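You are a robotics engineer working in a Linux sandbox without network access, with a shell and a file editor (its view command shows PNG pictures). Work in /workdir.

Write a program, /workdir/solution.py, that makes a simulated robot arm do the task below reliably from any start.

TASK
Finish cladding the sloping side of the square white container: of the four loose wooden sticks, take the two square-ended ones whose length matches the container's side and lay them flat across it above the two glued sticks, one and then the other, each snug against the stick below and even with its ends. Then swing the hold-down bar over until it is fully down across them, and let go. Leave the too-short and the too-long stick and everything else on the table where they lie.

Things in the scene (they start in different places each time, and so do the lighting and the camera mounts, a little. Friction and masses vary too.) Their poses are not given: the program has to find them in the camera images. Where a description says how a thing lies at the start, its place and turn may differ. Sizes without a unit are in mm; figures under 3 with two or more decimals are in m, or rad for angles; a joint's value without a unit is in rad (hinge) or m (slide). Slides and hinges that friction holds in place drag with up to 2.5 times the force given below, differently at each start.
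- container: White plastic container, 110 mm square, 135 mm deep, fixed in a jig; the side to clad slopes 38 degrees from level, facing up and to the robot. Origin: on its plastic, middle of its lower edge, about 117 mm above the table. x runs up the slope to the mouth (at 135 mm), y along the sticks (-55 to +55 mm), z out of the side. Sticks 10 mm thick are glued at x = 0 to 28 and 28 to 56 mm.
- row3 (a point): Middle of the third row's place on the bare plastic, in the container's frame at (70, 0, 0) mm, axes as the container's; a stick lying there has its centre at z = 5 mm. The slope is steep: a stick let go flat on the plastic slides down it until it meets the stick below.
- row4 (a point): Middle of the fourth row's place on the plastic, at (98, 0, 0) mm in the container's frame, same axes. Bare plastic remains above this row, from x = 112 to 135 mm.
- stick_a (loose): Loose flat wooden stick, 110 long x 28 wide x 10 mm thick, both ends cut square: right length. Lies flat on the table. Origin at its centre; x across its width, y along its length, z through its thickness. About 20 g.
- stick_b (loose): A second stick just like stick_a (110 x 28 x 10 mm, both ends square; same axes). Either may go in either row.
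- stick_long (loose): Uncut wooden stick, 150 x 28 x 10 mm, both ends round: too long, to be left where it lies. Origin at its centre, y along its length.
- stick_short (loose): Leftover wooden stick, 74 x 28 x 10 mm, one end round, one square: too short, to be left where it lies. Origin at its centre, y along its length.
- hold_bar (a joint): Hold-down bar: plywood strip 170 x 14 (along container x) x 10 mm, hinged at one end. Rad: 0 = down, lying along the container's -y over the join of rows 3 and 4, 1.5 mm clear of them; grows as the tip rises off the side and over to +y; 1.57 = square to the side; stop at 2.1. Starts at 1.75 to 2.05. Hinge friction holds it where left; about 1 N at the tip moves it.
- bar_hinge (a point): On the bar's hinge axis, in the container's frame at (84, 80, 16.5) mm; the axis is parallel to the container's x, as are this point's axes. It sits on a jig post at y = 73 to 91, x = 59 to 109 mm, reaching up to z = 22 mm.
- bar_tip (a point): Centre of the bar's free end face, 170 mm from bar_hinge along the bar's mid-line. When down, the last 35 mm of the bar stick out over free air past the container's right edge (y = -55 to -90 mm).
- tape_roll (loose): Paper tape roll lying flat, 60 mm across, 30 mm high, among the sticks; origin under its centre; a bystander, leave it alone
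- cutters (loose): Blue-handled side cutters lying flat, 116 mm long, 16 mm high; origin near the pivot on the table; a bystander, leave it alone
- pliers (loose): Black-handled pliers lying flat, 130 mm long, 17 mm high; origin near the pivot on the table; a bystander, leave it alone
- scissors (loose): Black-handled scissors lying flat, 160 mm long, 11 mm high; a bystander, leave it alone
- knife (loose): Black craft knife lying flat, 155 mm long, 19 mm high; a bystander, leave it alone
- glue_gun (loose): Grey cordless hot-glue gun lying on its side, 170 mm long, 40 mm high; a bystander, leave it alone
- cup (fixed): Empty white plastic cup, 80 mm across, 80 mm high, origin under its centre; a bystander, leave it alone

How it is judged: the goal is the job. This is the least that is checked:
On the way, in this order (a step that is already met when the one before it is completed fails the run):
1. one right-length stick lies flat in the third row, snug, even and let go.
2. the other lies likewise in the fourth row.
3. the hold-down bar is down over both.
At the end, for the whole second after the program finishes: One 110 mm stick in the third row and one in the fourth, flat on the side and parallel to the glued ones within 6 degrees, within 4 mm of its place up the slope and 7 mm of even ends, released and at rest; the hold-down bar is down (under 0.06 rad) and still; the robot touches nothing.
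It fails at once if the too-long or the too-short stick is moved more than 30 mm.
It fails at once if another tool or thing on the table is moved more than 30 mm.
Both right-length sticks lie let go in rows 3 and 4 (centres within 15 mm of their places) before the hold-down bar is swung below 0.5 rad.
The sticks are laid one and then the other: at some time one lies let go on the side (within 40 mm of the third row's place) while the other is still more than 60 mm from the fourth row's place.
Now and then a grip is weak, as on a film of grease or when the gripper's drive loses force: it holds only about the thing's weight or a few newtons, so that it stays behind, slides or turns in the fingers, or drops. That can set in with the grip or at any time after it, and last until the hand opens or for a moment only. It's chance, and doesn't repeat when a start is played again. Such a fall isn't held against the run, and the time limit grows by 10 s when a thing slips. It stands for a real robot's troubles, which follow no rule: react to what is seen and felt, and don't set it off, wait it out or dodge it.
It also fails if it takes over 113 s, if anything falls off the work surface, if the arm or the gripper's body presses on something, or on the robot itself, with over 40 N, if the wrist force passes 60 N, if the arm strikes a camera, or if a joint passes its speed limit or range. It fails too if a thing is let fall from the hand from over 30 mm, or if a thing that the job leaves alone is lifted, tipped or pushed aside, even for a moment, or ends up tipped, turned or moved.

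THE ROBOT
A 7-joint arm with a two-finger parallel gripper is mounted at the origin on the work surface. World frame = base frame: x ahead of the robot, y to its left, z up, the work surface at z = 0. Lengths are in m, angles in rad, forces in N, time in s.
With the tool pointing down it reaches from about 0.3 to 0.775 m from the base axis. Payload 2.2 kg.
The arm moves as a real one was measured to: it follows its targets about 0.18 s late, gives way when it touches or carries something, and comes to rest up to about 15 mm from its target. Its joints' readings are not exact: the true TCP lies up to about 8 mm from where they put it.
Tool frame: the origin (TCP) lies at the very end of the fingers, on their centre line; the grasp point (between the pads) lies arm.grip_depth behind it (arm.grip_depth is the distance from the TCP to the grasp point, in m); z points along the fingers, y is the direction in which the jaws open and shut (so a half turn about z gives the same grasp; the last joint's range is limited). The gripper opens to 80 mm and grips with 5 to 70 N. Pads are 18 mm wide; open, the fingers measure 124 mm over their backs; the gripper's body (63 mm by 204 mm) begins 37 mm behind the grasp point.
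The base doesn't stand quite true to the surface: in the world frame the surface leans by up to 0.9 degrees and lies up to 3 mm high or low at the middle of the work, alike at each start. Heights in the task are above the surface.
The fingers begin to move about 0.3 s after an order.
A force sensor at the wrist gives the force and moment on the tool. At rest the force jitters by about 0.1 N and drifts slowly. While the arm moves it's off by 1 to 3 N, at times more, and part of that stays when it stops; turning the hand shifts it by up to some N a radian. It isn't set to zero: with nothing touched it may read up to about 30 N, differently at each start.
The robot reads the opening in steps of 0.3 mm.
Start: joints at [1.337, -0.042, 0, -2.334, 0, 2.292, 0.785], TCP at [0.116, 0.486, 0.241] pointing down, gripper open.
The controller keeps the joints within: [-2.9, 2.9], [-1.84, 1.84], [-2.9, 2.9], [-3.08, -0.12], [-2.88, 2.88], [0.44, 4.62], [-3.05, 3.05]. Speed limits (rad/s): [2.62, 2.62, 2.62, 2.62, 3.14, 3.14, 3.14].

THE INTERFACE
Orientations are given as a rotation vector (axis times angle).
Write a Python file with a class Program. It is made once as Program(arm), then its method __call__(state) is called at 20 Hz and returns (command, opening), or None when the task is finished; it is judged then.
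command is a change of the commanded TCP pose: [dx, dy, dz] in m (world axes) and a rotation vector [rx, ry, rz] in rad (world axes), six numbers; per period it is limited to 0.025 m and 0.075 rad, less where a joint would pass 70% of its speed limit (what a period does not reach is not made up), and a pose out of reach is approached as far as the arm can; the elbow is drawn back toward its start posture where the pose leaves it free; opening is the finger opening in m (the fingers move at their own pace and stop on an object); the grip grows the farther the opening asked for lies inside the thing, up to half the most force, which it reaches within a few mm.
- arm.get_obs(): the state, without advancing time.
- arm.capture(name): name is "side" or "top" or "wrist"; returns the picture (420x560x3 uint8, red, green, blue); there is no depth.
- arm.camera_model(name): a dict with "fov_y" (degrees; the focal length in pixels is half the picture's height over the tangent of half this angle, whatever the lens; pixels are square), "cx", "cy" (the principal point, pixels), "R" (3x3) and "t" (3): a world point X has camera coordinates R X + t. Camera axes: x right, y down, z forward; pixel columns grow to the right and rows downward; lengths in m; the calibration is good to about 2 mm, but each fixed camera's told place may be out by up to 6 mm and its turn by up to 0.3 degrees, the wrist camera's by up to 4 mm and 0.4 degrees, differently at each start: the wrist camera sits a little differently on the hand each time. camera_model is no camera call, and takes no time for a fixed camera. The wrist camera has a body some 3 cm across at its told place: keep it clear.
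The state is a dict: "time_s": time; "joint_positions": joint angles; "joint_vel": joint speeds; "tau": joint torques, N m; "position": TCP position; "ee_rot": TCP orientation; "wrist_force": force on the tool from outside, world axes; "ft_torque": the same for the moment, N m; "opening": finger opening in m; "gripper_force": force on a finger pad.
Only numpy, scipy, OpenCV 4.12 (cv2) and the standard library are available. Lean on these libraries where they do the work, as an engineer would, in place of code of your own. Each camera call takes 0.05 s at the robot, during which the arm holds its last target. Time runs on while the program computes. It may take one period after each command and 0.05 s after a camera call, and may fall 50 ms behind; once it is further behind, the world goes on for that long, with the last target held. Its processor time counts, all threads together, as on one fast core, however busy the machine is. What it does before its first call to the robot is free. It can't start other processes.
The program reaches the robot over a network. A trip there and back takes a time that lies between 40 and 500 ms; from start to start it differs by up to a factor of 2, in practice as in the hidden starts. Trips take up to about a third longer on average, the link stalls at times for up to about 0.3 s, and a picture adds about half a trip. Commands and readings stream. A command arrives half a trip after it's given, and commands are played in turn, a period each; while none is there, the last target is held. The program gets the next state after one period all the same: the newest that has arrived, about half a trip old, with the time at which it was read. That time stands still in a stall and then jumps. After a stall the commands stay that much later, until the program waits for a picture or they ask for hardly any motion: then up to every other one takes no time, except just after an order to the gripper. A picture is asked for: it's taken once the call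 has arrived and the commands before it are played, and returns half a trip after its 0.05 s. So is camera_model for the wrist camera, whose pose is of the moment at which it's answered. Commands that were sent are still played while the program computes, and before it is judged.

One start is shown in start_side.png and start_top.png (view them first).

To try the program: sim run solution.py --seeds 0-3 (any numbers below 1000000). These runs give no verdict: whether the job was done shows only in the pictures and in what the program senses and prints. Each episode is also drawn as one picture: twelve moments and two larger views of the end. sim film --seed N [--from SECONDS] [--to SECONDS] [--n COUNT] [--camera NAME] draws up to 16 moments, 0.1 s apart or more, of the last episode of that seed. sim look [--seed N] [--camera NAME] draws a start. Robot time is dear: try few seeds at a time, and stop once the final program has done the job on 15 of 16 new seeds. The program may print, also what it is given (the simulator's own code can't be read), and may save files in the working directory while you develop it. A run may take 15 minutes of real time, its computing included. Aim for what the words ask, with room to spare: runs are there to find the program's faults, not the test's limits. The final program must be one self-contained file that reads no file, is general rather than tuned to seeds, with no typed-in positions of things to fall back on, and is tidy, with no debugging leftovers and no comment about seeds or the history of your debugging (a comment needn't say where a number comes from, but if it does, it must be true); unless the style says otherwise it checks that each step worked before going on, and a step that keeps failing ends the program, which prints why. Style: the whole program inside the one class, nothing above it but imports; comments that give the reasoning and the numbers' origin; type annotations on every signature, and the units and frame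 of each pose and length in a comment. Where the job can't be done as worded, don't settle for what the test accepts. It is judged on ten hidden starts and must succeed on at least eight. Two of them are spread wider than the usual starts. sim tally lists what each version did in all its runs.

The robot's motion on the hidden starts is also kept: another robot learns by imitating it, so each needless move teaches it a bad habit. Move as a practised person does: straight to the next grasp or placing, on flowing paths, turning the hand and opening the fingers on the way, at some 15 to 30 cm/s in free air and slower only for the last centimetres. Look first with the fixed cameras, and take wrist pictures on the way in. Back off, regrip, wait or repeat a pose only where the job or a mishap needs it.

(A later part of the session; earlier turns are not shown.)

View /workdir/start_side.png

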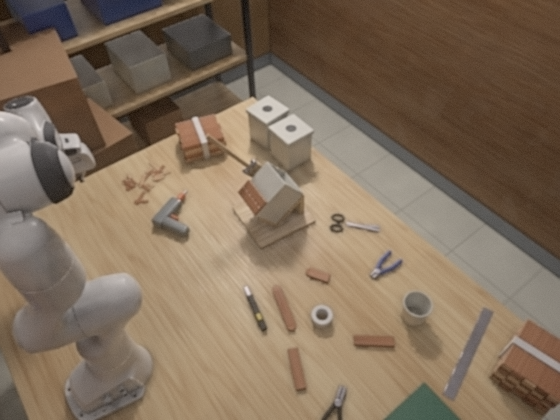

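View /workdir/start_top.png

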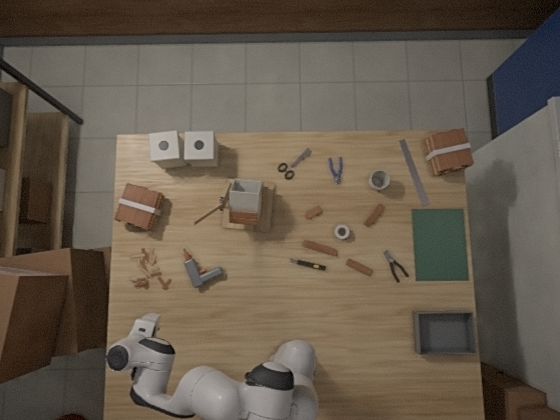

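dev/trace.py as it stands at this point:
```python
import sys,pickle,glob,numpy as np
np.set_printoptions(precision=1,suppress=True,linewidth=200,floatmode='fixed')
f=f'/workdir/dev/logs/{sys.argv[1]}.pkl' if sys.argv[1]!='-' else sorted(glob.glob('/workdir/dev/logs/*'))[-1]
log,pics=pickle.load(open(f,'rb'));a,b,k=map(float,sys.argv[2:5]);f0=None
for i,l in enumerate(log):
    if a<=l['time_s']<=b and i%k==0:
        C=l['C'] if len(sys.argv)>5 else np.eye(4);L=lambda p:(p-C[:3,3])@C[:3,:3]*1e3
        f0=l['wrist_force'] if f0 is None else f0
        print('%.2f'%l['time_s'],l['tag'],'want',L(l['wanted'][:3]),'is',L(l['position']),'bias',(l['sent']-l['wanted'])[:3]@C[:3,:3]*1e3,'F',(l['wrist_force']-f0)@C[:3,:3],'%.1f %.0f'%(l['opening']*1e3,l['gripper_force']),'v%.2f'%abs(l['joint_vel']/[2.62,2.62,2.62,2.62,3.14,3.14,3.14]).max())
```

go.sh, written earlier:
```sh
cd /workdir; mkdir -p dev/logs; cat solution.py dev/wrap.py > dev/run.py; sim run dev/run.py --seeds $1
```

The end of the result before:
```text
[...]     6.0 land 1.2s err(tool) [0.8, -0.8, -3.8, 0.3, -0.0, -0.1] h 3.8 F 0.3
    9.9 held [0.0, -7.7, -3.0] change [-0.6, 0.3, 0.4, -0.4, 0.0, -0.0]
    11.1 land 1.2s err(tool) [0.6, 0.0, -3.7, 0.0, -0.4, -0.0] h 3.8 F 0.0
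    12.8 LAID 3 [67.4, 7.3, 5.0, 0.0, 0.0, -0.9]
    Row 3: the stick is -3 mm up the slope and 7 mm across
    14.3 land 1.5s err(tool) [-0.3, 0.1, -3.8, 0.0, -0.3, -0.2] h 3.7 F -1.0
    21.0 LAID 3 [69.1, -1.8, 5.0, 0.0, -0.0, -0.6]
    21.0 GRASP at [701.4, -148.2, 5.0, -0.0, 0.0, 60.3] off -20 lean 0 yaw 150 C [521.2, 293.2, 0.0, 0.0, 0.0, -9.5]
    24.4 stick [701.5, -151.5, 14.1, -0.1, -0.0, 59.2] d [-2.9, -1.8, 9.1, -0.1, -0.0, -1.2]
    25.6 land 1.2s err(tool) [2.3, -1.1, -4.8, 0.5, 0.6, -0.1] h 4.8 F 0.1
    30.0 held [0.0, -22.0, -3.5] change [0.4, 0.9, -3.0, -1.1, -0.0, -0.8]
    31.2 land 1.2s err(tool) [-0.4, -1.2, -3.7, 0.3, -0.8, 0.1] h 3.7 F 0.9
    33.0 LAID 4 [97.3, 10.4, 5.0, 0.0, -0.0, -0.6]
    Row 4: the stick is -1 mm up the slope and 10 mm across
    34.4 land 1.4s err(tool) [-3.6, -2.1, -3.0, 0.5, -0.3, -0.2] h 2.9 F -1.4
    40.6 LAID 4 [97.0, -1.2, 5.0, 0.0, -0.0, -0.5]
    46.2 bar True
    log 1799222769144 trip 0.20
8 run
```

```bash
cd /workdir; sim film --seed 7 --from 29.1 --to 30.3 --n 12 --camera wrist; python3 dev/trace.py 1799222695752 28.8 30.4 2 c
```

View /workdir/pics/part_1_7.png

```text
picture: /workdir/pics/part_1_7.png
28.88 clad/lay/let_go/hold want [123.0 -22.9   2.9] is [121.9 -24.1   6.8] bias [ 7.8  3.2 -1.0] F [0.0 0.0 0.0] 27.7 35 v0.03
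28.97 clad/lay/let_go/hold want [123.0 -22.9   2.9] is [122.9 -23.0   5.9] bias [ 7.4  2.8 -1.2] F [ 0.4 -0.5  0.2] 27.7 35 v0.04
29.06 clad/lay/let_go/hold want [123.0 -22.9   2.9] is [123.7 -22.4   5.2] bias [ 6.9  2.5 -1.5] F [ 0.7  0.1 -0.3] 27.7 35 v0.03
29.18 clad/lay/let_go/hold want [123.0 -22.9   2.9] is [124.2 -22.1   4.6] bias [ 6.7  2.5 -1.9] F [ 0.7  0.0 -0.5] 27.7 35 v0.03
29.27 clad/lay/let_go/hold want [123.0 -22.9   2.9] is [124.2 -22.2   4.4] bias [ 6.7  2.5 -2.1] F [ 0.5 -0.1 -0.3] 27.7 35 v0.03
29.36 clad/lay/let_go/hold want [123.0 -22.9   2.9] is [124.4 -22.5   4.3] bias [ 6.6  2.6 -2.2] F [ 0.6 -0.2  0.1] 27.7 35 v0.02
29.48 clad/even_up/rise/move want [128.1 -20.9   2.5] is [124.5 -22.7   4.1] bias [0.0 0.0 0.0] F [ 0.7  0.1 -0.0] 35.3 0 v0.02
29.57 clad/even_up/rise/move want [125.2 -22.0   9.1] is [124.5 -22.9   4.0] bias [0.0 0.0 0.0] F [ 0.4 -0.1  0.1] 38.3 0 v0.02
29.68 clad/even_up/rise/move want [124.4 -22.3  19.1] is [124.6 -22.8   3.7] bias [0.0 0.0 0.0] F [-0.1 -0.1  0.3] 39.1 0 v0.02
29.75 clad/even_up/rise/move want [124.4 -22.3  35.5] is [124.6 -22.7   3.6] bias [0.0 0.0 0.0] F [ 0.2 -0.3  0.1] 39.1 0 v0.02
29.86 clad/even_up/rise/move want [124.4 -22.3  55.0] is [124.7 -22.2   3.7] bias [0.0 0.0 0.0] F [ 0.0 -0.2  0.0] 39.1 0 v0.02
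29.98 clad/even_up/rise/move want [124.4 -22.3  68.5] is [124.6 -20.4   4.4] bias [0.0 0.0 0.0] F [ 0.7 -0.1 -0.5] 39.1 0 v0.02
30.08 clad/even_up/rise/move want [124.4 -22.3  71.4] is [124.6 -17.7   8.4] bias [0.0 0.0 0.0] F [ 0.2 -0.0 -1.2] 39.1 0 v0.07
30.18 clad/even_up/glance/hold want [124.4 -22.3  71.4] is [125.7 -15.5  17.7] bias [0.0 0.0 0.0] F [ 0.4 -0.5 -1.2] 39.1 0 v0.14
```

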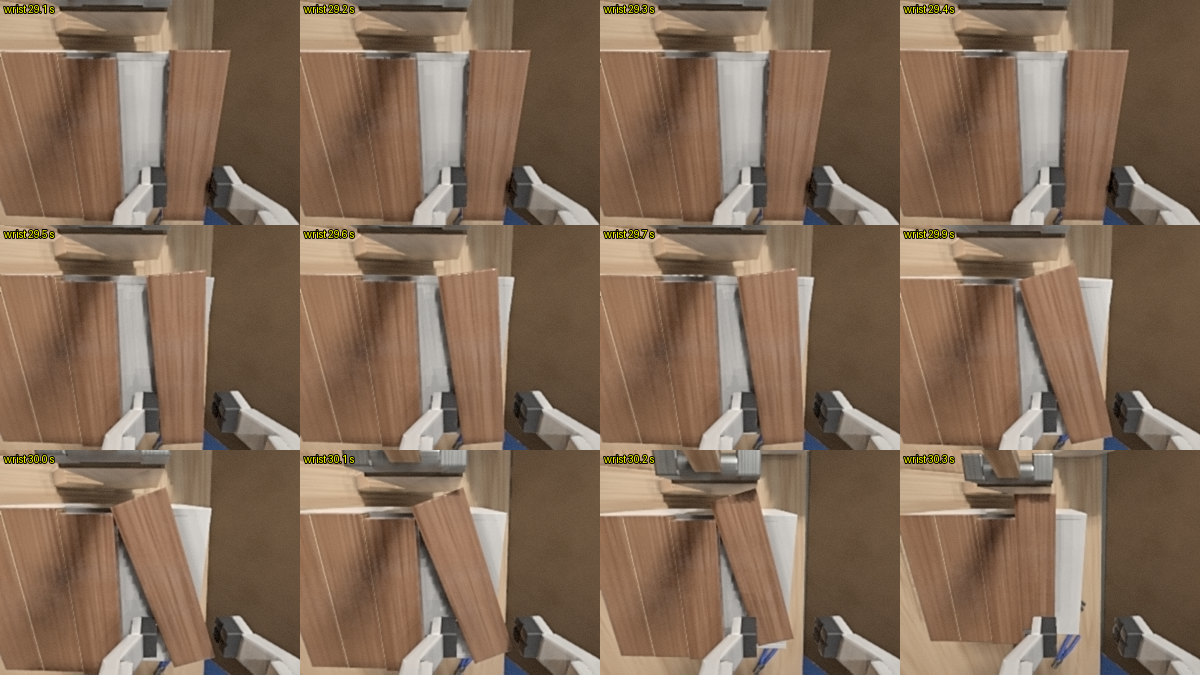

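```bash
cd /workdir && cat -n solution.py | sed -n 1,430p
```

```bash
cd /workdir && cat -n solution.py | sed -n 430,900p
```

```bash
cd /workdir && cat dev/wrap.py dev/go.sh dev/trace.py dev/ed.py; ls dev dev/logs; sim tally
```

```text
     1	import itertools
     2	from typing import Any, Callable, Generator, Iterable, Optional
     3	
     4	import cv2
     5	import numpy as np
     6	from scipy.interpolate import CubicHermiteSpline
     7	from scipy.spatial.transform import Rotation
     8	
     9	
    10	class Program:
    11	    """Lays the two 110 mm sticks on the container's side and swings the bar down.
    12	
    13	    The fixed cameras find everything to about a centimetre.  One wrist picture on the
    14	    way in to each grasp and placing then gives the target relative to the fingers, which
    15	    cancels the errors of the joint readings.  A stick is gripped across its width, so
    16	    it is set down a finger's thickness above its row and slides home when let go.
    17	
    18	    Lengths are in m, angles in rad, forces in N.  A "pose" is a 4x4 matrix in the world
    19	    frame unless another frame is named.  A "hand vector" is a TCP pose in the world frame
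    20	    as [x, y, z, yaw, tilt about x, tilt about y]; its yaw is not wrapped, so paths between
    21	    hand vectors turn the way that the last joint's range allows.
    22	    """
    23	
    24	    Steps = Generator[tuple[np.ndarray, float], None, Any]  # yields (command, opening)
    25	    Leg = tuple[np.ndarray, float]  # hand vector to go to, speed in m/s
    26	
    27	    PERIOD = 0.05  # s
    28	    UP = np.array([0.0, 0.0, 1.0])  # world frame
    29	
    30	    # The things, from the task's description.
    31	    STICK = np.array([0.014, 0.055, 0.005])  # m, half sizes, stick frame
    32	    SLOPE = np.radians(38.0)
    33	    ORIGIN_HEIGHT = 0.117  # m, container's origin above the table
    34	    GLUED_TOP = 0.056  # m, container x of the glued sticks' upper edge
    35	    MOUTH = 0.135  # m, container x
    36	    HINGE = np.array([0.084, 0.080, 0.0165])  # m, container frame
    37	    BAR = np.array([0.007, 0.085, 0.005])  # m, half sizes; container axes when it is down
    38	    CUP_RADIUS, CUP_HEIGHT = 0.040, 0.080  # m
    39	
    40	    # The hand.  Fingertip sizes are measured in wrist pictures; m, tool frame.
    41	    TIP_THICKNESS = 0.0155  # along y, pad and metal together
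    42	    TIP_HALF_WIDTH = 0.009  # along x
    43	    OPEN_TO_LOOK = 0.060  # keeps the fingers off the stick in the picture from above
    44	    OPEN_TO_PICK = 0.046  # 9 mm of play on each side of a stick
    45	    OPEN_TO_GRIP = 0.020  # far enough inside the stick for the full 35 N
    46	    OPEN_TO_RELEASE = 0.039  # room for the stick to swing 20 degrees as it slides, without wedging
    47	    OPEN_TO_PUSH = 0.001  # shut, but not squeezing
    48	    # Tool axes in the stick's or container's frame: fingers along -z, jaws along x, camera
    49	    # toward +y.  The half turn would put the last joint at its limit over the container.
    50	    HAND_AXES = np.array([[0.0, 1.0, 0.0], [1.0, 0.0, 0.0], [0.0, 0.0, -1.0]])
    51	    # m, container y: keeps the 15 mm radius camera about 15 mm from the raised bar.
    52	    CAMERA_Y_MAX = 0.060
    53	
    54	    # The arm: modified Denavit-Hartenberg rows (a in m, d in m, alpha in rad) of a Franka arm.
    55	    LINKS = ((0, 0.333, 0), (0, 0, -np.pi / 2), (0, 0.316, np.pi / 2), (0.0825, 0, np.pi / 2),
    56	             (-0.0825, 0.384, -np.pi / 2), (0, 0, np.pi / 2), (0.088, 0, np.pi / 2))
    57	    JOINT_LOW = np.array([-2.9, -1.84, -2.9, -3.08, -2.88, 0.44, -3.05])
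    58	    JOINT_HIGH = np.array([2.9, 1.84, 2.9, -0.12, 2.88, 4.62, 3.05])
    59	    # rad/s: 55% of the limits, since the controller drops whatever passes 70%.
    60	    JOINT_SPEED = 0.55 * np.array([2.62, 2.62, 2.62, 2.62, 3.14, 3.14, 3.14])
    61	    # rad: how far friction leaves each joint behind its target, fitted to logged runs.
    62	    JOINT_STICTION = np.array([0.003, 0.011, 0.002, 0.013, 0.005, 0.004, 0.012])
    63	    TRAVEL_SPEED = 0.28  # m/s in free air
    64	    TURN_SPEED = 1.3  # rad/s; the interface allows 1.5
    65	
    66	    class Mishap(Exception):
    67	        """A step did not work and may be tried again."""
    68	
    69	    class Failure(Exception):
    70	        """The job cannot go on."""
    71	
    72	    class View:
    73	        """One picture, with the pinhole model and the pose of the camera that took it."""
    74	
    75	        def __init__(self, picture: np.ndarray, model: dict, pose: np.ndarray) -> None:
    76	            self.rgb = cv2.GaussianBlur(picture.astype(np.float32), (0, 0), 0.8) + 4.0
    77	            # log(red / green) hardly changes in shadow: sticks lie above the table's
    78	            # value, white and grey things below it.
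    79	            self.redness = np.log(self.rgb[..., 0] / self.rgb[..., 1])
    80	            focal = picture.shape[0] / 2 / np.tan(np.radians(model["fov_y"]) / 2)
    81	            lens = np.array([[focal, 0, model["cx"]], [0, focal, model["cy"]], [0, 0, 1]])
    82	            self.matrix = lens @ np.linalg.inv(pose)[:3]
    83	            self.eye = pose[:3, 3]  # m, world frame
    84	            self.hidden = np.zeros(picture.shape[:2], np.uint8)
    85	
    86	        def project(self, points: np.ndarray) -> np.ndarray:
    87	            """Pixels of points (m, world frame)."""
    88	            rays = points @ self.matrix[:, :3].T + self.matrix[:, 3]
    89	            return rays[..., :2] / np.maximum(rays[..., 2:], 1e-3)
    90	
    91	        def hide(self, points: np.ndarray) -> None:
    92	            """Masks what lies behind the convex hull of points (m, world frame)."""
    93	            hull = cv2.convexHull(np.round(self.project(points)).astype(np.int32))
    94	            cv2.fillConvexPoly(self.hidden, hull, 1)
    95	
    96	        def sample(self, field: np.ndarray, pixels: np.ndarray, outside: float = 0.0) -> np.ndarray:
    97	            """Values of a picture-sized field at a two-dimensional array of pixels."""
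    98	            return cv2.remap(field, pixels.astype(np.float32), None, cv2.INTER_LINEAR,
    99	                             borderValue=(outside,) * 3)
   100	
   101	        def flatten(self, field: np.ndarray, plane: np.ndarray, count: int, cell: float) -> np.ndarray:
   102	            """The field on a square grid (cell in m) centred in the xy plane of a pose.
   103	
   104	            Columns run along the pose's x, rows along its y.
   105	            """
   106	            half = cell * (count - 1) / 2
   107	            grid = np.array([[cell, 0, -half], [0, cell, -half], [0, 0, 0], [0, 0, 1]])
   108	            return cv2.warpPerspective(field, self.matrix @ plane @ grid, (count, count),
   109	                                       flags=cv2.INTER_LINEAR | cv2.WARP_INVERSE_MAP,
   110	                                       borderMode=cv2.BORDER_REPLICATE)
   111	
   112	    def __init__(self, arm: Any) -> None:
   113	        self.arm = arm
   114	        self.state: dict = {}
   115	        self.opening = 0.08  # m, as ordered
   116	        self.wanted = np.zeros(6)  # hand vector the hand should be at
   117	        self.bias = np.zeros(6)  # added to it to overcome the joints' friction
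   118	        self.sent: list[np.ndarray] = []  # commanded hand vectors, one per period
   119	        self.trips: list[float] = []  # s, network round trips
   120	        self.stalled = 0  # periods without a new state since the last picture
   121	        self.home = np.zeros(7)  # start posture, joint angles
   122	        self.flange = np.eye(4)  # TCP pose in the last link's frame
   123	        self.mount = np.eye(4)  # wrist camera's pose in the tool frame
   124	        self.pictured = np.eye(4)  # TCP pose at the last wrist picture
   125	        self.lens: dict = {}  # wrist camera's model
   126	        self.container = np.eye(4)  # pose
   127	        self.drift = np.zeros(2)  # m, world xy: where the hand finds things less where the top camera puts them
   128	        self.cup = np.zeros(2)  # m, world xy
   129	        self.clutter = np.zeros((1, 1), np.uint8)  # grid over the work area, 1 = not bare table
   130	        self.sticks: list[np.ndarray] = []  # poses of the right-length sticks on the table
   131	        self.held: Optional[np.ndarray] = None  # pose of the gripped stick in the tool frame
   132	        self.source = np.eye(4)  # pose in which that stick lay on the table
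   133	        self.lost: Optional[np.ndarray] = None  # pose of a stick when its slip was noticed
   134	        self.fresh = False  # whether the state is newer than the one before
   135	        self.steps = self.job()
   136	
   137	    def __call__(self, state: dict) -> Optional[tuple[np.ndarray, float]]:
   138	        self.fresh = state["time_s"] != self.state.get("time_s")
   139	        self.stalled += not self.fresh
   140	        self.state = state
   141	        try:
   142	            return next(self.steps, None)
   143	        except self.Failure as reason:
   144	            print(f"Stopped: {reason}")
   145	            return None
   146	
   147	    # ------------------------------------------------------------------ geometry
   148	
   149	    @staticmethod
   150	    def pose(position: Iterable[float] = (0, 0, 0), turn: Iterable[float] = (0, 0, 0)) -> np.ndarray:
   151	        """4x4 matrix of a position (m) and a rotation vector (rad) in a common frame."""
   152	        matrix = np.eye(4)
   153	        matrix[:3, :3] = cv2.Rodrigues(np.array(turn, float))[0]
   154	        matrix[:3, 3] = position
   155	        return matrix
   156	
   157	    @staticmethod
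   158	    def place(pose: np.ndarray, points: Any) -> np.ndarray:
   159	        """Points (m) given in a pose's own frame, in the frame that the pose is given in."""
   160	        return np.asarray(points) @ pose[:3, :3].T + pose[:3, 3]
   161	
   162	    @staticmethod
   163	    def lattice(low: Iterable[float], high: Iterable[float], spacing: float = 1.0) -> np.ndarray:
   164	        """Points (m) that fill an axis-parallel box; by default only its corners."""
   165	        axes = [np.linspace(a, b, int(abs(b - a) / spacing) + 2) for a, b in zip(low, high)]
   166	        return np.array(list(itertools.product(*axes)))
   167	
   168	    @staticmethod
   169	    def turns(vectors: np.ndarray) -> Rotation:
   170	        """TCP orientations of one or more hand vectors."""
   171	        tilt, half_yaw = np.zeros_like(vectors[..., :3]), vectors[..., 3] / 2
   172	        tilt[..., :2] = vectors[..., 4:]
   173	        down = np.stack([np.cos(half_yaw), np.sin(half_yaw), 0 * half_yaw, 0 * half_yaw], -1)
   174	        return Rotation.from_rotvec(tilt) * Rotation.from_quat(down)
   175	
   176	    def vector(self, tcp: np.ndarray) -> np.ndarray:
   177	        """Hand vector of a TCP pose, with the yaw in the range the last joint covers."""
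   178	        axis = np.cross(self.UP, -tcp[:3, 2])
   179	        tilt = axis / np.sinc(np.arccos(np.clip(-tcp[2, 2], -1, 1)) / np.pi)
   180	        across = self.pose(turn=-tilt)[:3, :3] @ tcp[:3, 0]
   181	        middle = np.arctan2(tcp[1, 3], tcp[0, 3]) + np.pi / 4  # the yaw with the last joint at 0
   182	        yaw = middle + (np.arctan2(across[1], across[0]) - middle + np.pi) % (2 * np.pi) - np.pi
   183	        return np.r_[tcp[:3, 3], yaw, tilt[:2]]
   184	
   185	    def tcp(self) -> np.ndarray:
   186	        """TCP pose as last read."""
   187	        return self.pose(self.state["position"], self.state["ee_rot"])
   188	
   189	    def hand_at(self, position: Iterable[float], lean: float = 0.0) -> np.ndarray:
   190	        """TCP pose in a stick's or the container's frame, the wrist leaning toward -y."""
   191	        tcp = self.pose(position, (lean, 0, 0))
   192	        tcp[:3, :3] = tcp[:3, :3] @ self.HAND_AXES
   193	        return tcp
   194	
   195	    def row_pose(self, row: int) -> np.ndarray:
   196	        """Pose of a stick lying in row 3 or 4, in the container's frame."""
   197	        return self.pose(((2 * row - 1) * self.STICK[0], 0, self.STICK[2]))
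   198	
   199	    def level_container(self) -> np.ndarray:
   200	        """Pose on the table under the container's origin, with z up and y along the sticks."""
   201	        yaw = np.arctan2(-self.container[0, 1], self.container[1, 1])
   202	        return self.pose((*self.container[:2, 3], 0), yaw * self.UP)
   203	
   204	    def forward(self, joints: np.ndarray) -> tuple[np.ndarray, np.ndarray]:
   205	        """TCP pose and 6x7 Jacobian (world axes) at some joint angles."""
   206	        frames = [np.eye(4)]
   207	        for (a, d, alpha), angle in zip(self.LINKS, joints):
   208	            c, s, ca, sa = np.cos(angle), np.sin(angle), np.cos(alpha), np.sin(alpha)
   209	            frames.append(frames[-1] @ np.array([[c, -s, 0, a], [s * ca, c * ca, -sa, -d * sa],
   210	                                                 [s * sa, c * sa, ca, d * ca], [0, 0, 0, 1]]))
   211	        links, tcp = np.array(frames[1:]), frames[-1] @ self.flange
   212	        axes = links[:, :3, 2]
   213	        return tcp, np.c_[np.cross(axes, tcp[:3, 3] - links[:, :3, 3]), axes].T
   214	
   215	    def inverse(self, vector: np.ndarray, joints: np.ndarray, rounds: int,
   216	                seconds: float = 0.2) -> tuple[np.ndarray, float]:
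   217	        """Joint angles for a hand vector, from a guess, and the last round's miss in m.
   218	
   219	        Like the controller it draws joint 3 home; in logged runs that takes about 1 s.
   220	        """
   221	        goal, share = self.turns(vector).as_matrix(), min(seconds, 0.5)
   222	        for _ in range(rounds):
   223	            tcp, jacobian = self.forward(joints)
   224	            error = np.r_[vector[:3] - tcp[:3, 3], cv2.Rodrigues(goal @ tcp[:3, :3].T)[0].ravel()]
   225	            solver = jacobian.T @ np.linalg.inv(jacobian @ jacobian.T + 1e-4 * np.eye(6))
   226	            pull = np.array([0, 0, share * (self.home[2] - joints[2]), 0, 0, 0, 0])
   227	            joints = joints + np.clip(pull + solver @ (error - jacobian @ pull), -0.5, 0.5)
   228	        return joints, float(np.linalg.norm(error[:3]))
   229	
   230	    def reachable(self, vector: np.ndarray) -> bool:
   231	        """Whether the arm gets to a hand vector with its elbow bent and no joint at a limit."""
   232	        guess = self.home.copy()
   233	        guess[0] = np.arctan2(vector[1], vector[0])
   234	        guess[6] = guess[0] + np.pi / 4 - vector[3]
   235	        joints, miss = self.inverse(vector, guess, 10)
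   236	        room = np.minimum(joints - self.JOINT_LOW, self.JOINT_HIGH - joints).min()
   237	        return miss < 0.002 and room > 0.12 and joints[3] < -0.75
   238	
   239	    # ------------------------------------------------------------------ fitting edges
   240	
   241	    @staticmethod
   242	    def edge(start: Any, end: Any, outward: Any, spacing: float = 0.004) -> np.ndarray:
   243	        """Rows [point, direction, outward] (m, a thing's frame) along one of its edges.
   244	
   245	        Outward is where the picture gets less red, or brighter for the black pads.
   246	        """
   247	        start, span = np.array(start, float), np.subtract(end, start)
   248	        count = max(int(np.linalg.norm(span) / spacing), 2)
   249	        points = start + np.outer((np.arange(count) + 0.75) / (count + 0.5), span)
   250	        return np.c_[points, np.tile(np.r_[span / np.linalg.norm(span), outward], (count, 1))]
   251	
   252	    def outline(self, low: np.ndarray, high: np.ndarray, pose: np.ndarray, view: View) -> np.ndarray:
   253	        """Edges on the silhouette of a box whose corners (m) are given in a pose's frame."""
   254	        eye, bounds, edges = self.place(np.linalg.inv(pose), view.eye), {-1: low, 1: high}, []
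   255	        for (i, j), (si, sj) in itertools.product(((0, 1), (0, 2), (1, 2)), itertools.product((-1, 1), repeat=2)):
   256	            if (si * (eye[i] - bounds[si][i]) > 0) != (sj * (eye[j] - bounds[sj][j]) > 0):
   257	                start, end, outward = np.array(low), np.array(high), np.zeros(3)
   258	                start[[i, j]] = end[[i, j]] = bounds[si][i], bounds[sj][j]
   259	                outward[[i, j]] = si, sj
   260	                # Short ends get as many points as long sides, for they set the scale.
   261	                edges.append(self.edge(start, end, outward, 0.005 if j == 1 else np.ptp([start, end], axis=0).max() / 20))
   262	        return np.vstack(edges)
   263	
   264	    def search(self, view: View, points: np.ndarray, normals: np.ndarray, reach: int,
   265	               dark: bool) -> tuple[np.ndarray, np.ndarray]:
   266	        """Offset (pixels) of the best edge along each normal, and its weight from 0 to 1."""
   267	        offsets = np.arange(-reach - 2, reach + 3)
   268	        pixels = points[:, None] + offsets[:, None] * normals[:, None]
   269	        rgb = view.sample(view.rgb, pixels, 1.0)
   270	        mean, change = rgb.mean(1, keepdims=True), np.gradient(rgb, axis=1)
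   271	        if dark:
   272	            slope = 0.2 * change.sum(2) / mean.sum(2)
   273	        else:
   274	            # The slope of the redness, weighted so that it peaks at the middle of a blurred
   275	            # edge however bright its two sides are.
   276	            slope = (rgb[..., 0] * change[..., 1] - rgb[..., 1] * change[..., 0]) / (mean[..., 0] * mean[..., 1])
   277	        masked = view.sample(view.hidden, pixels, 1.0) > 0
   278	        slope[cv2.dilate(masked.astype(np.uint8), np.ones((1, 5), np.uint8)) > 0] = 0
   279	        nearness = 1 - 0.5 * (offsets / (reach + 2)) ** 2
   280	        best = (slope * nearness)[:, 2:-2].argmax(1) + 2
   281	        before, peak, after = (slope[np.arange(len(best)), best + k] for k in (-1, 0, 1))
   282	        fraction = np.clip(0.5 * (before - after) / np.minimum(before - 2 * peak + after, -1e-6), -1, 1)
   283	        # A stick's edge gives about 0.05 a pixel, grain and noise under 0.01.
   284	        weight = np.clip((peak - 0.008) / 0.012, 0, 1)
   285	        return offsets[best] + fraction, np.where(masked[:, reach + 2], -1, weight)
   286	
   287	    def fit(self, view: View, pose: np.ndarray, edges: np.ndarray, spread: Iterable[float],
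   288	            reaches: Iterable[int], axes: Optional[np.ndarray] = None,
   289	            dark: bool = False) -> tuple[np.ndarray, np.ndarray]:
   290	        """Moves a thing's pose until its edges lie on those in the picture.
   291	
   292	        Spread is how far the guess may be out (m, rad) along and about the given axes (the
   293	        world's by default); reaches are the search widths (pixels) of successive rounds.
   294	        Also returns for each edge point 1 if it was found, 0 if not and NaN if out of sight.
   295	        """
   296	        axes = np.eye(3) if axes is None else axes
   297	        spread, total = np.array(spread), np.zeros(6)
   298	        for reach in reaches:
   299	            points = self.place(pose, edges[:, :3])
   300	            pixels = view.project(points)
   301	
   302	            def flow(motion: np.ndarray) -> np.ndarray:
   303	                return (view.project(points + 1e-5 * motion) - pixels) / 1e-5
   304	
   305	            normals = flow(edges[:, 3:6] @ pose[:3, :3].T)[:, ::-1] * (1, -1)
   306	            normals /= np.linalg.norm(normals, axis=1, keepdims=True) + 1e-9
   307	            normals *= np.sign((normals * flow(edges[:, 6:] @ pose[:3, :3].T)).sum(1, keepdims=True))
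   308	            motions = [*axes.T, *(np.cross(axis, points - pose[:3, 3]) for axis in axes.T)]
   309	            jacobian = np.stack([(flow(motion) * normals).sum(1) for motion in motions], 1) * spread
   310	            offsets, found = self.search(view, pixels, normals, reach, dark)
   311	            change = np.zeros(6)
   312	            for scale in np.geomspace(reach, max(reach / 8, 0.6), 5):  # ever harder on outliers
   313	                weights = np.maximum(found, 0) / (1 + ((offsets - jacobian @ change) / scale) ** 2) ** 2
   314	                change = np.linalg.solve((jacobian.T * weights) @ jacobian + np.eye(6),
   315	                                         jacobian.T @ (weights * offsets) - total)
   316	            total += change
   317	            moved = self.pose(pose[:3, 3] + axes @ (change * spread)[:3], axes @ (change * spread)[3:])
   318	            moved[:3, :3] = moved[:3, :3] @ pose[:3, :3]
   319	            pose = moved
   320	        return pose, np.where(found < 0, np.nan, (found > 0.3) & (abs(offsets - jacobian @ change) < 2.5))
   321	
   322	    @staticmethod
   323	    def share(found: np.ndarray) -> float:
   324	        """The share of the edge points in sight that were found."""
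   325	        return float(np.nansum(found) / max(np.isfinite(found).sum(), 1))
   326	
   327	    # ------------------------------------------------------------------ seeing
   328	
   329	    WORK_CENTRE = np.array([0.5, 0.0, 0.01])  # m, world frame: middle of the arm's reach, stick height
   330	    WORK_CELLS, WORK_CELL = 280, 0.004  # a grid 1.12 m square about it
   331	
   332	    def look(self, camera: str) -> View:
   333	        """Takes a picture.  In a wrist picture the fingers are masked."""
   334	        before = self.arm.get_obs()
   335	        picture = self.arm.capture(camera)
   336	        self.state, self.stalled = self.arm.get_obs(), 0
   337	        self.trips.append((self.state["time_s"] - before["time_s"] - 0.05) / 1.5)
   338	        self.sent = [self.sent[-1]] * 40
   339	        if camera != "wrist":
   340	            model = self.arm.camera_model(camera)
   341	            return self.View(picture, model, self.pose((*self.drift * (camera == "top"), 0)) @ self.camera_pose(model))
   342	        # The arm is still settling, and the picture is half its 0.05 s and half a trip older than the state.
   343	        times = [before["time_s"], max(self.state["time_s"], before["time_s"] + 0.01)]
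   344	        joints = CubicHermiteSpline(times, *([before[key], self.state[key]] for key in ("joint_positions", "joint_vel")))
   345	        self.pictured, _ = self.forward(joints(max(times[1] - 0.025 - np.median(self.trips) / 2, times[0])))
   346	        view = self.View(picture, self.lens, self.pictured @ self.mount)
   347	        view.hidden[-12:] = 1  # the gripper's body may reach into the last rows
   348	        inner = self.state["opening"] / 2
   349	        tip = self.lattice((-0.011, inner - 0.003, -0.020), (0.011, inner + 0.017, 0.001))
   350	        shank = self.lattice((-0.012, inner + 0.008, -0.040), (0.012, inner + 0.028, -0.020))
   351	        for part, side in itertools.product((tip, shank), (-1, 1)):
   352	            view.hide(self.place(self.pictured, part * (1, side, 1)))
   353	        return view
   354	
   355	    @staticmethod
   356	    def camera_pose(model: dict) -> np.ndarray:
   357	        """Pose of a camera as its model tells it."""
   358	        return np.linalg.inv(np.vstack([np.c_[model["R"], model["t"]], (0, 0, 0, 1)]))
   359	
   360	    def pad_edges(self, opening: float) -> np.ndarray:
   361	        """The edges of the black pads that the wrist camera sees, in the tool frame."""
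   362	        # A pad's outer corners (m), fitted to pictures from 60 starts with the camera's
   363	        # mean error taken as zero: at the fingertip, then the two at the pad's back.
   364	        tip, front, rear = np.array([(0.0052, 0.0113, 0), (0.0087, 0.0092, -0.018),
   365	                                     (-0.0095, 0.0087, -0.018)]) + (0, opening / 2, 0)
   366	        inward = np.array([0, -0.001, 0])
   367	        right = np.vstack([self.edge(*line, spacing=0.0012) for line in (
   368	            (tip + inward, tip + 8 * inward, (0, 0, 1)),
   369	            (rear + inward, rear + 8 * inward, (-1, 0, 0)),
   370	            (0.9 * tip + 0.1 * front, 0.1 * tip + 0.9 * front, (0, 1, 0)),
   371	            (0.9 * front + 0.1 * rear, 0.1 * front + 0.9 * rear, (0, 1, 0)))])
   372	        return np.vstack([right, right * np.tile((1, -1, 1), 3)])
   373	
   374	    def calibrate_wrist_camera(self) -> None:
   375	        """Corrects the camera's told place on the hand by where it sees the pads."""
   376	        self.lens = self.arm.camera_model("wrist")
   377	        self.mount = np.linalg.inv(self.tcp()) @ self.camera_pose(self.lens)
   378	        view = self.look("wrist")
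   379	        view.hidden[:] = 0
   380	        edges, spread = self.pad_edges(self.state["opening"]), (0.004,) * 3 + (0.004,) * 3
   381	        fits = [self.fit(view, self.pictured @ self.pose((dx, dy, 0)), edges, spread, (10, 5, 3, 2), dark=True)
   382	                for dx, dy in itertools.product((-0.003, 0.003), repeat=2)]
   383	        seen, found = max(fits, key=lambda fit: self.share(fit[1]))
   384	        if self.share(found) > 0.5:
   385	            self.mount = np.linalg.inv(seen) @ self.pictured @ self.mount
   386	
   387	    @staticmethod
   388	    def patches(grid: np.ndarray, cell: float, size: tuple[float, float],
   389	                places: Iterable[tuple[float, float]]) -> list[np.ndarray]:
   390	        """For each cell, a grid's means over rectangles (m) at some offsets (m) from it."""
   391	        means = cv2.blur(grid, [int(side / cell / 2) * 2 + 1 for side in size])
   392	        return [np.roll(means, (-round(y / cell), -round(x / cell)), (0, 1)) for x, y in places]
   393	
   394	    def cell_pose(self, plane: np.ndarray, index: Any, count: int, cell: float) -> np.ndarray:
   395	        """Pose of the cell at (row, column) of a grid made by View.flatten."""
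   396	        return plane @ self.pose((*((np.array(index)[::-1] - (count - 1) / 2) * cell), 0))
   397	
   398	    def cell_points(self, plane: np.ndarray, count: int, cell: float) -> np.ndarray:
   399	        """World xy (m) of every cell of a grid made by View.flatten."""
   400	        steps = (np.arange(count) - (count - 1) / 2) * cell
   401	        return plane[:2, 3] + steps[None, :, None] * plane[:2, 0] + steps[:, None, None] * plane[:2, 1]
   402	
   403	    @staticmethod
   404	    def in_work_area(points: np.ndarray) -> np.ndarray:
   405	        """Whether points (m, world frame) lie ahead of the robot and about within its reach."""
   406	        radius = np.hypot(points[..., 0], points[..., 1])
   407	        return (points[..., 0] > 0.2) & (radius > 0.25) & (radius < 0.85)
   408	
   409	    def container_edges(self, pose: np.ndarray, view: View, rows: int) -> np.ndarray:
   410	        """Edges of the glued sticks and the plastic, with so many rows clad; container frame."""
   411	        end, top = self.STICK[1], 2 * self.STICK[0] * rows
   412	        # Only the sticks' top faces are reliably red, and their edges are bevelled.
   413	        glued = self.outline(np.array([0, -end, 0.008]), np.array([top - 0.0006, end, 0.01]), pose, view)
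   414	        # The ends of laid sticks say nothing about where the container is.
   415	        glued = glued[(glued[:, 7] == 0) | (glued[:, 0] < self.GLUED_TOP)]
   416	        return np.vstack([glued, self.edge((self.MOUTH, -end, 0), (self.MOUTH, end, 0), (-1, 0, 0)),
   417	                          self.edge((top + 0.004, -end, 0), (self.MOUTH, -end, 0), (0, 1, 0))])
   418	
   419	    def find_container(self, view: View) -> None:
   420	        """Finds a red band with pale plastic beyond it in the top view."""
   421	        best, count, cell = 0.0, self.WORK_CELLS, self.WORK_CELL
   422	        height = self.ORIGIN_HEIGHT + self.GLUED_TOP * np.sin(self.SLOPE)  # of the band's upper edge
   423	        for yaw in np.radians(np.arange(-48, 49, 6)):  # the side faces the robot
   424	            plane = self.pose((*self.WORK_CENTRE[:2], height), yaw * self.UP)
   425	            grid = view.flatten(view.redness, plane, count, cell)
   426	            grid = np.clip(grid - np.median(grid[::4, ::4]), -0.12, 0.12)
   427	            across = (-0.04, 0, 0.04)
   428	            terms = (self.patches(grid, cell, (0.028, 0.028), itertools.product((-0.02,), across))
   429	                     + self.patches(-grid, cell, (0.028, 0.028), itertools.product((0.016, 0.044), across)))
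   430	            score = (np.min(terms, 0) + np.mean(terms, 0)) * self.in_work_area(self.cell_points(plane, count, cell))
```

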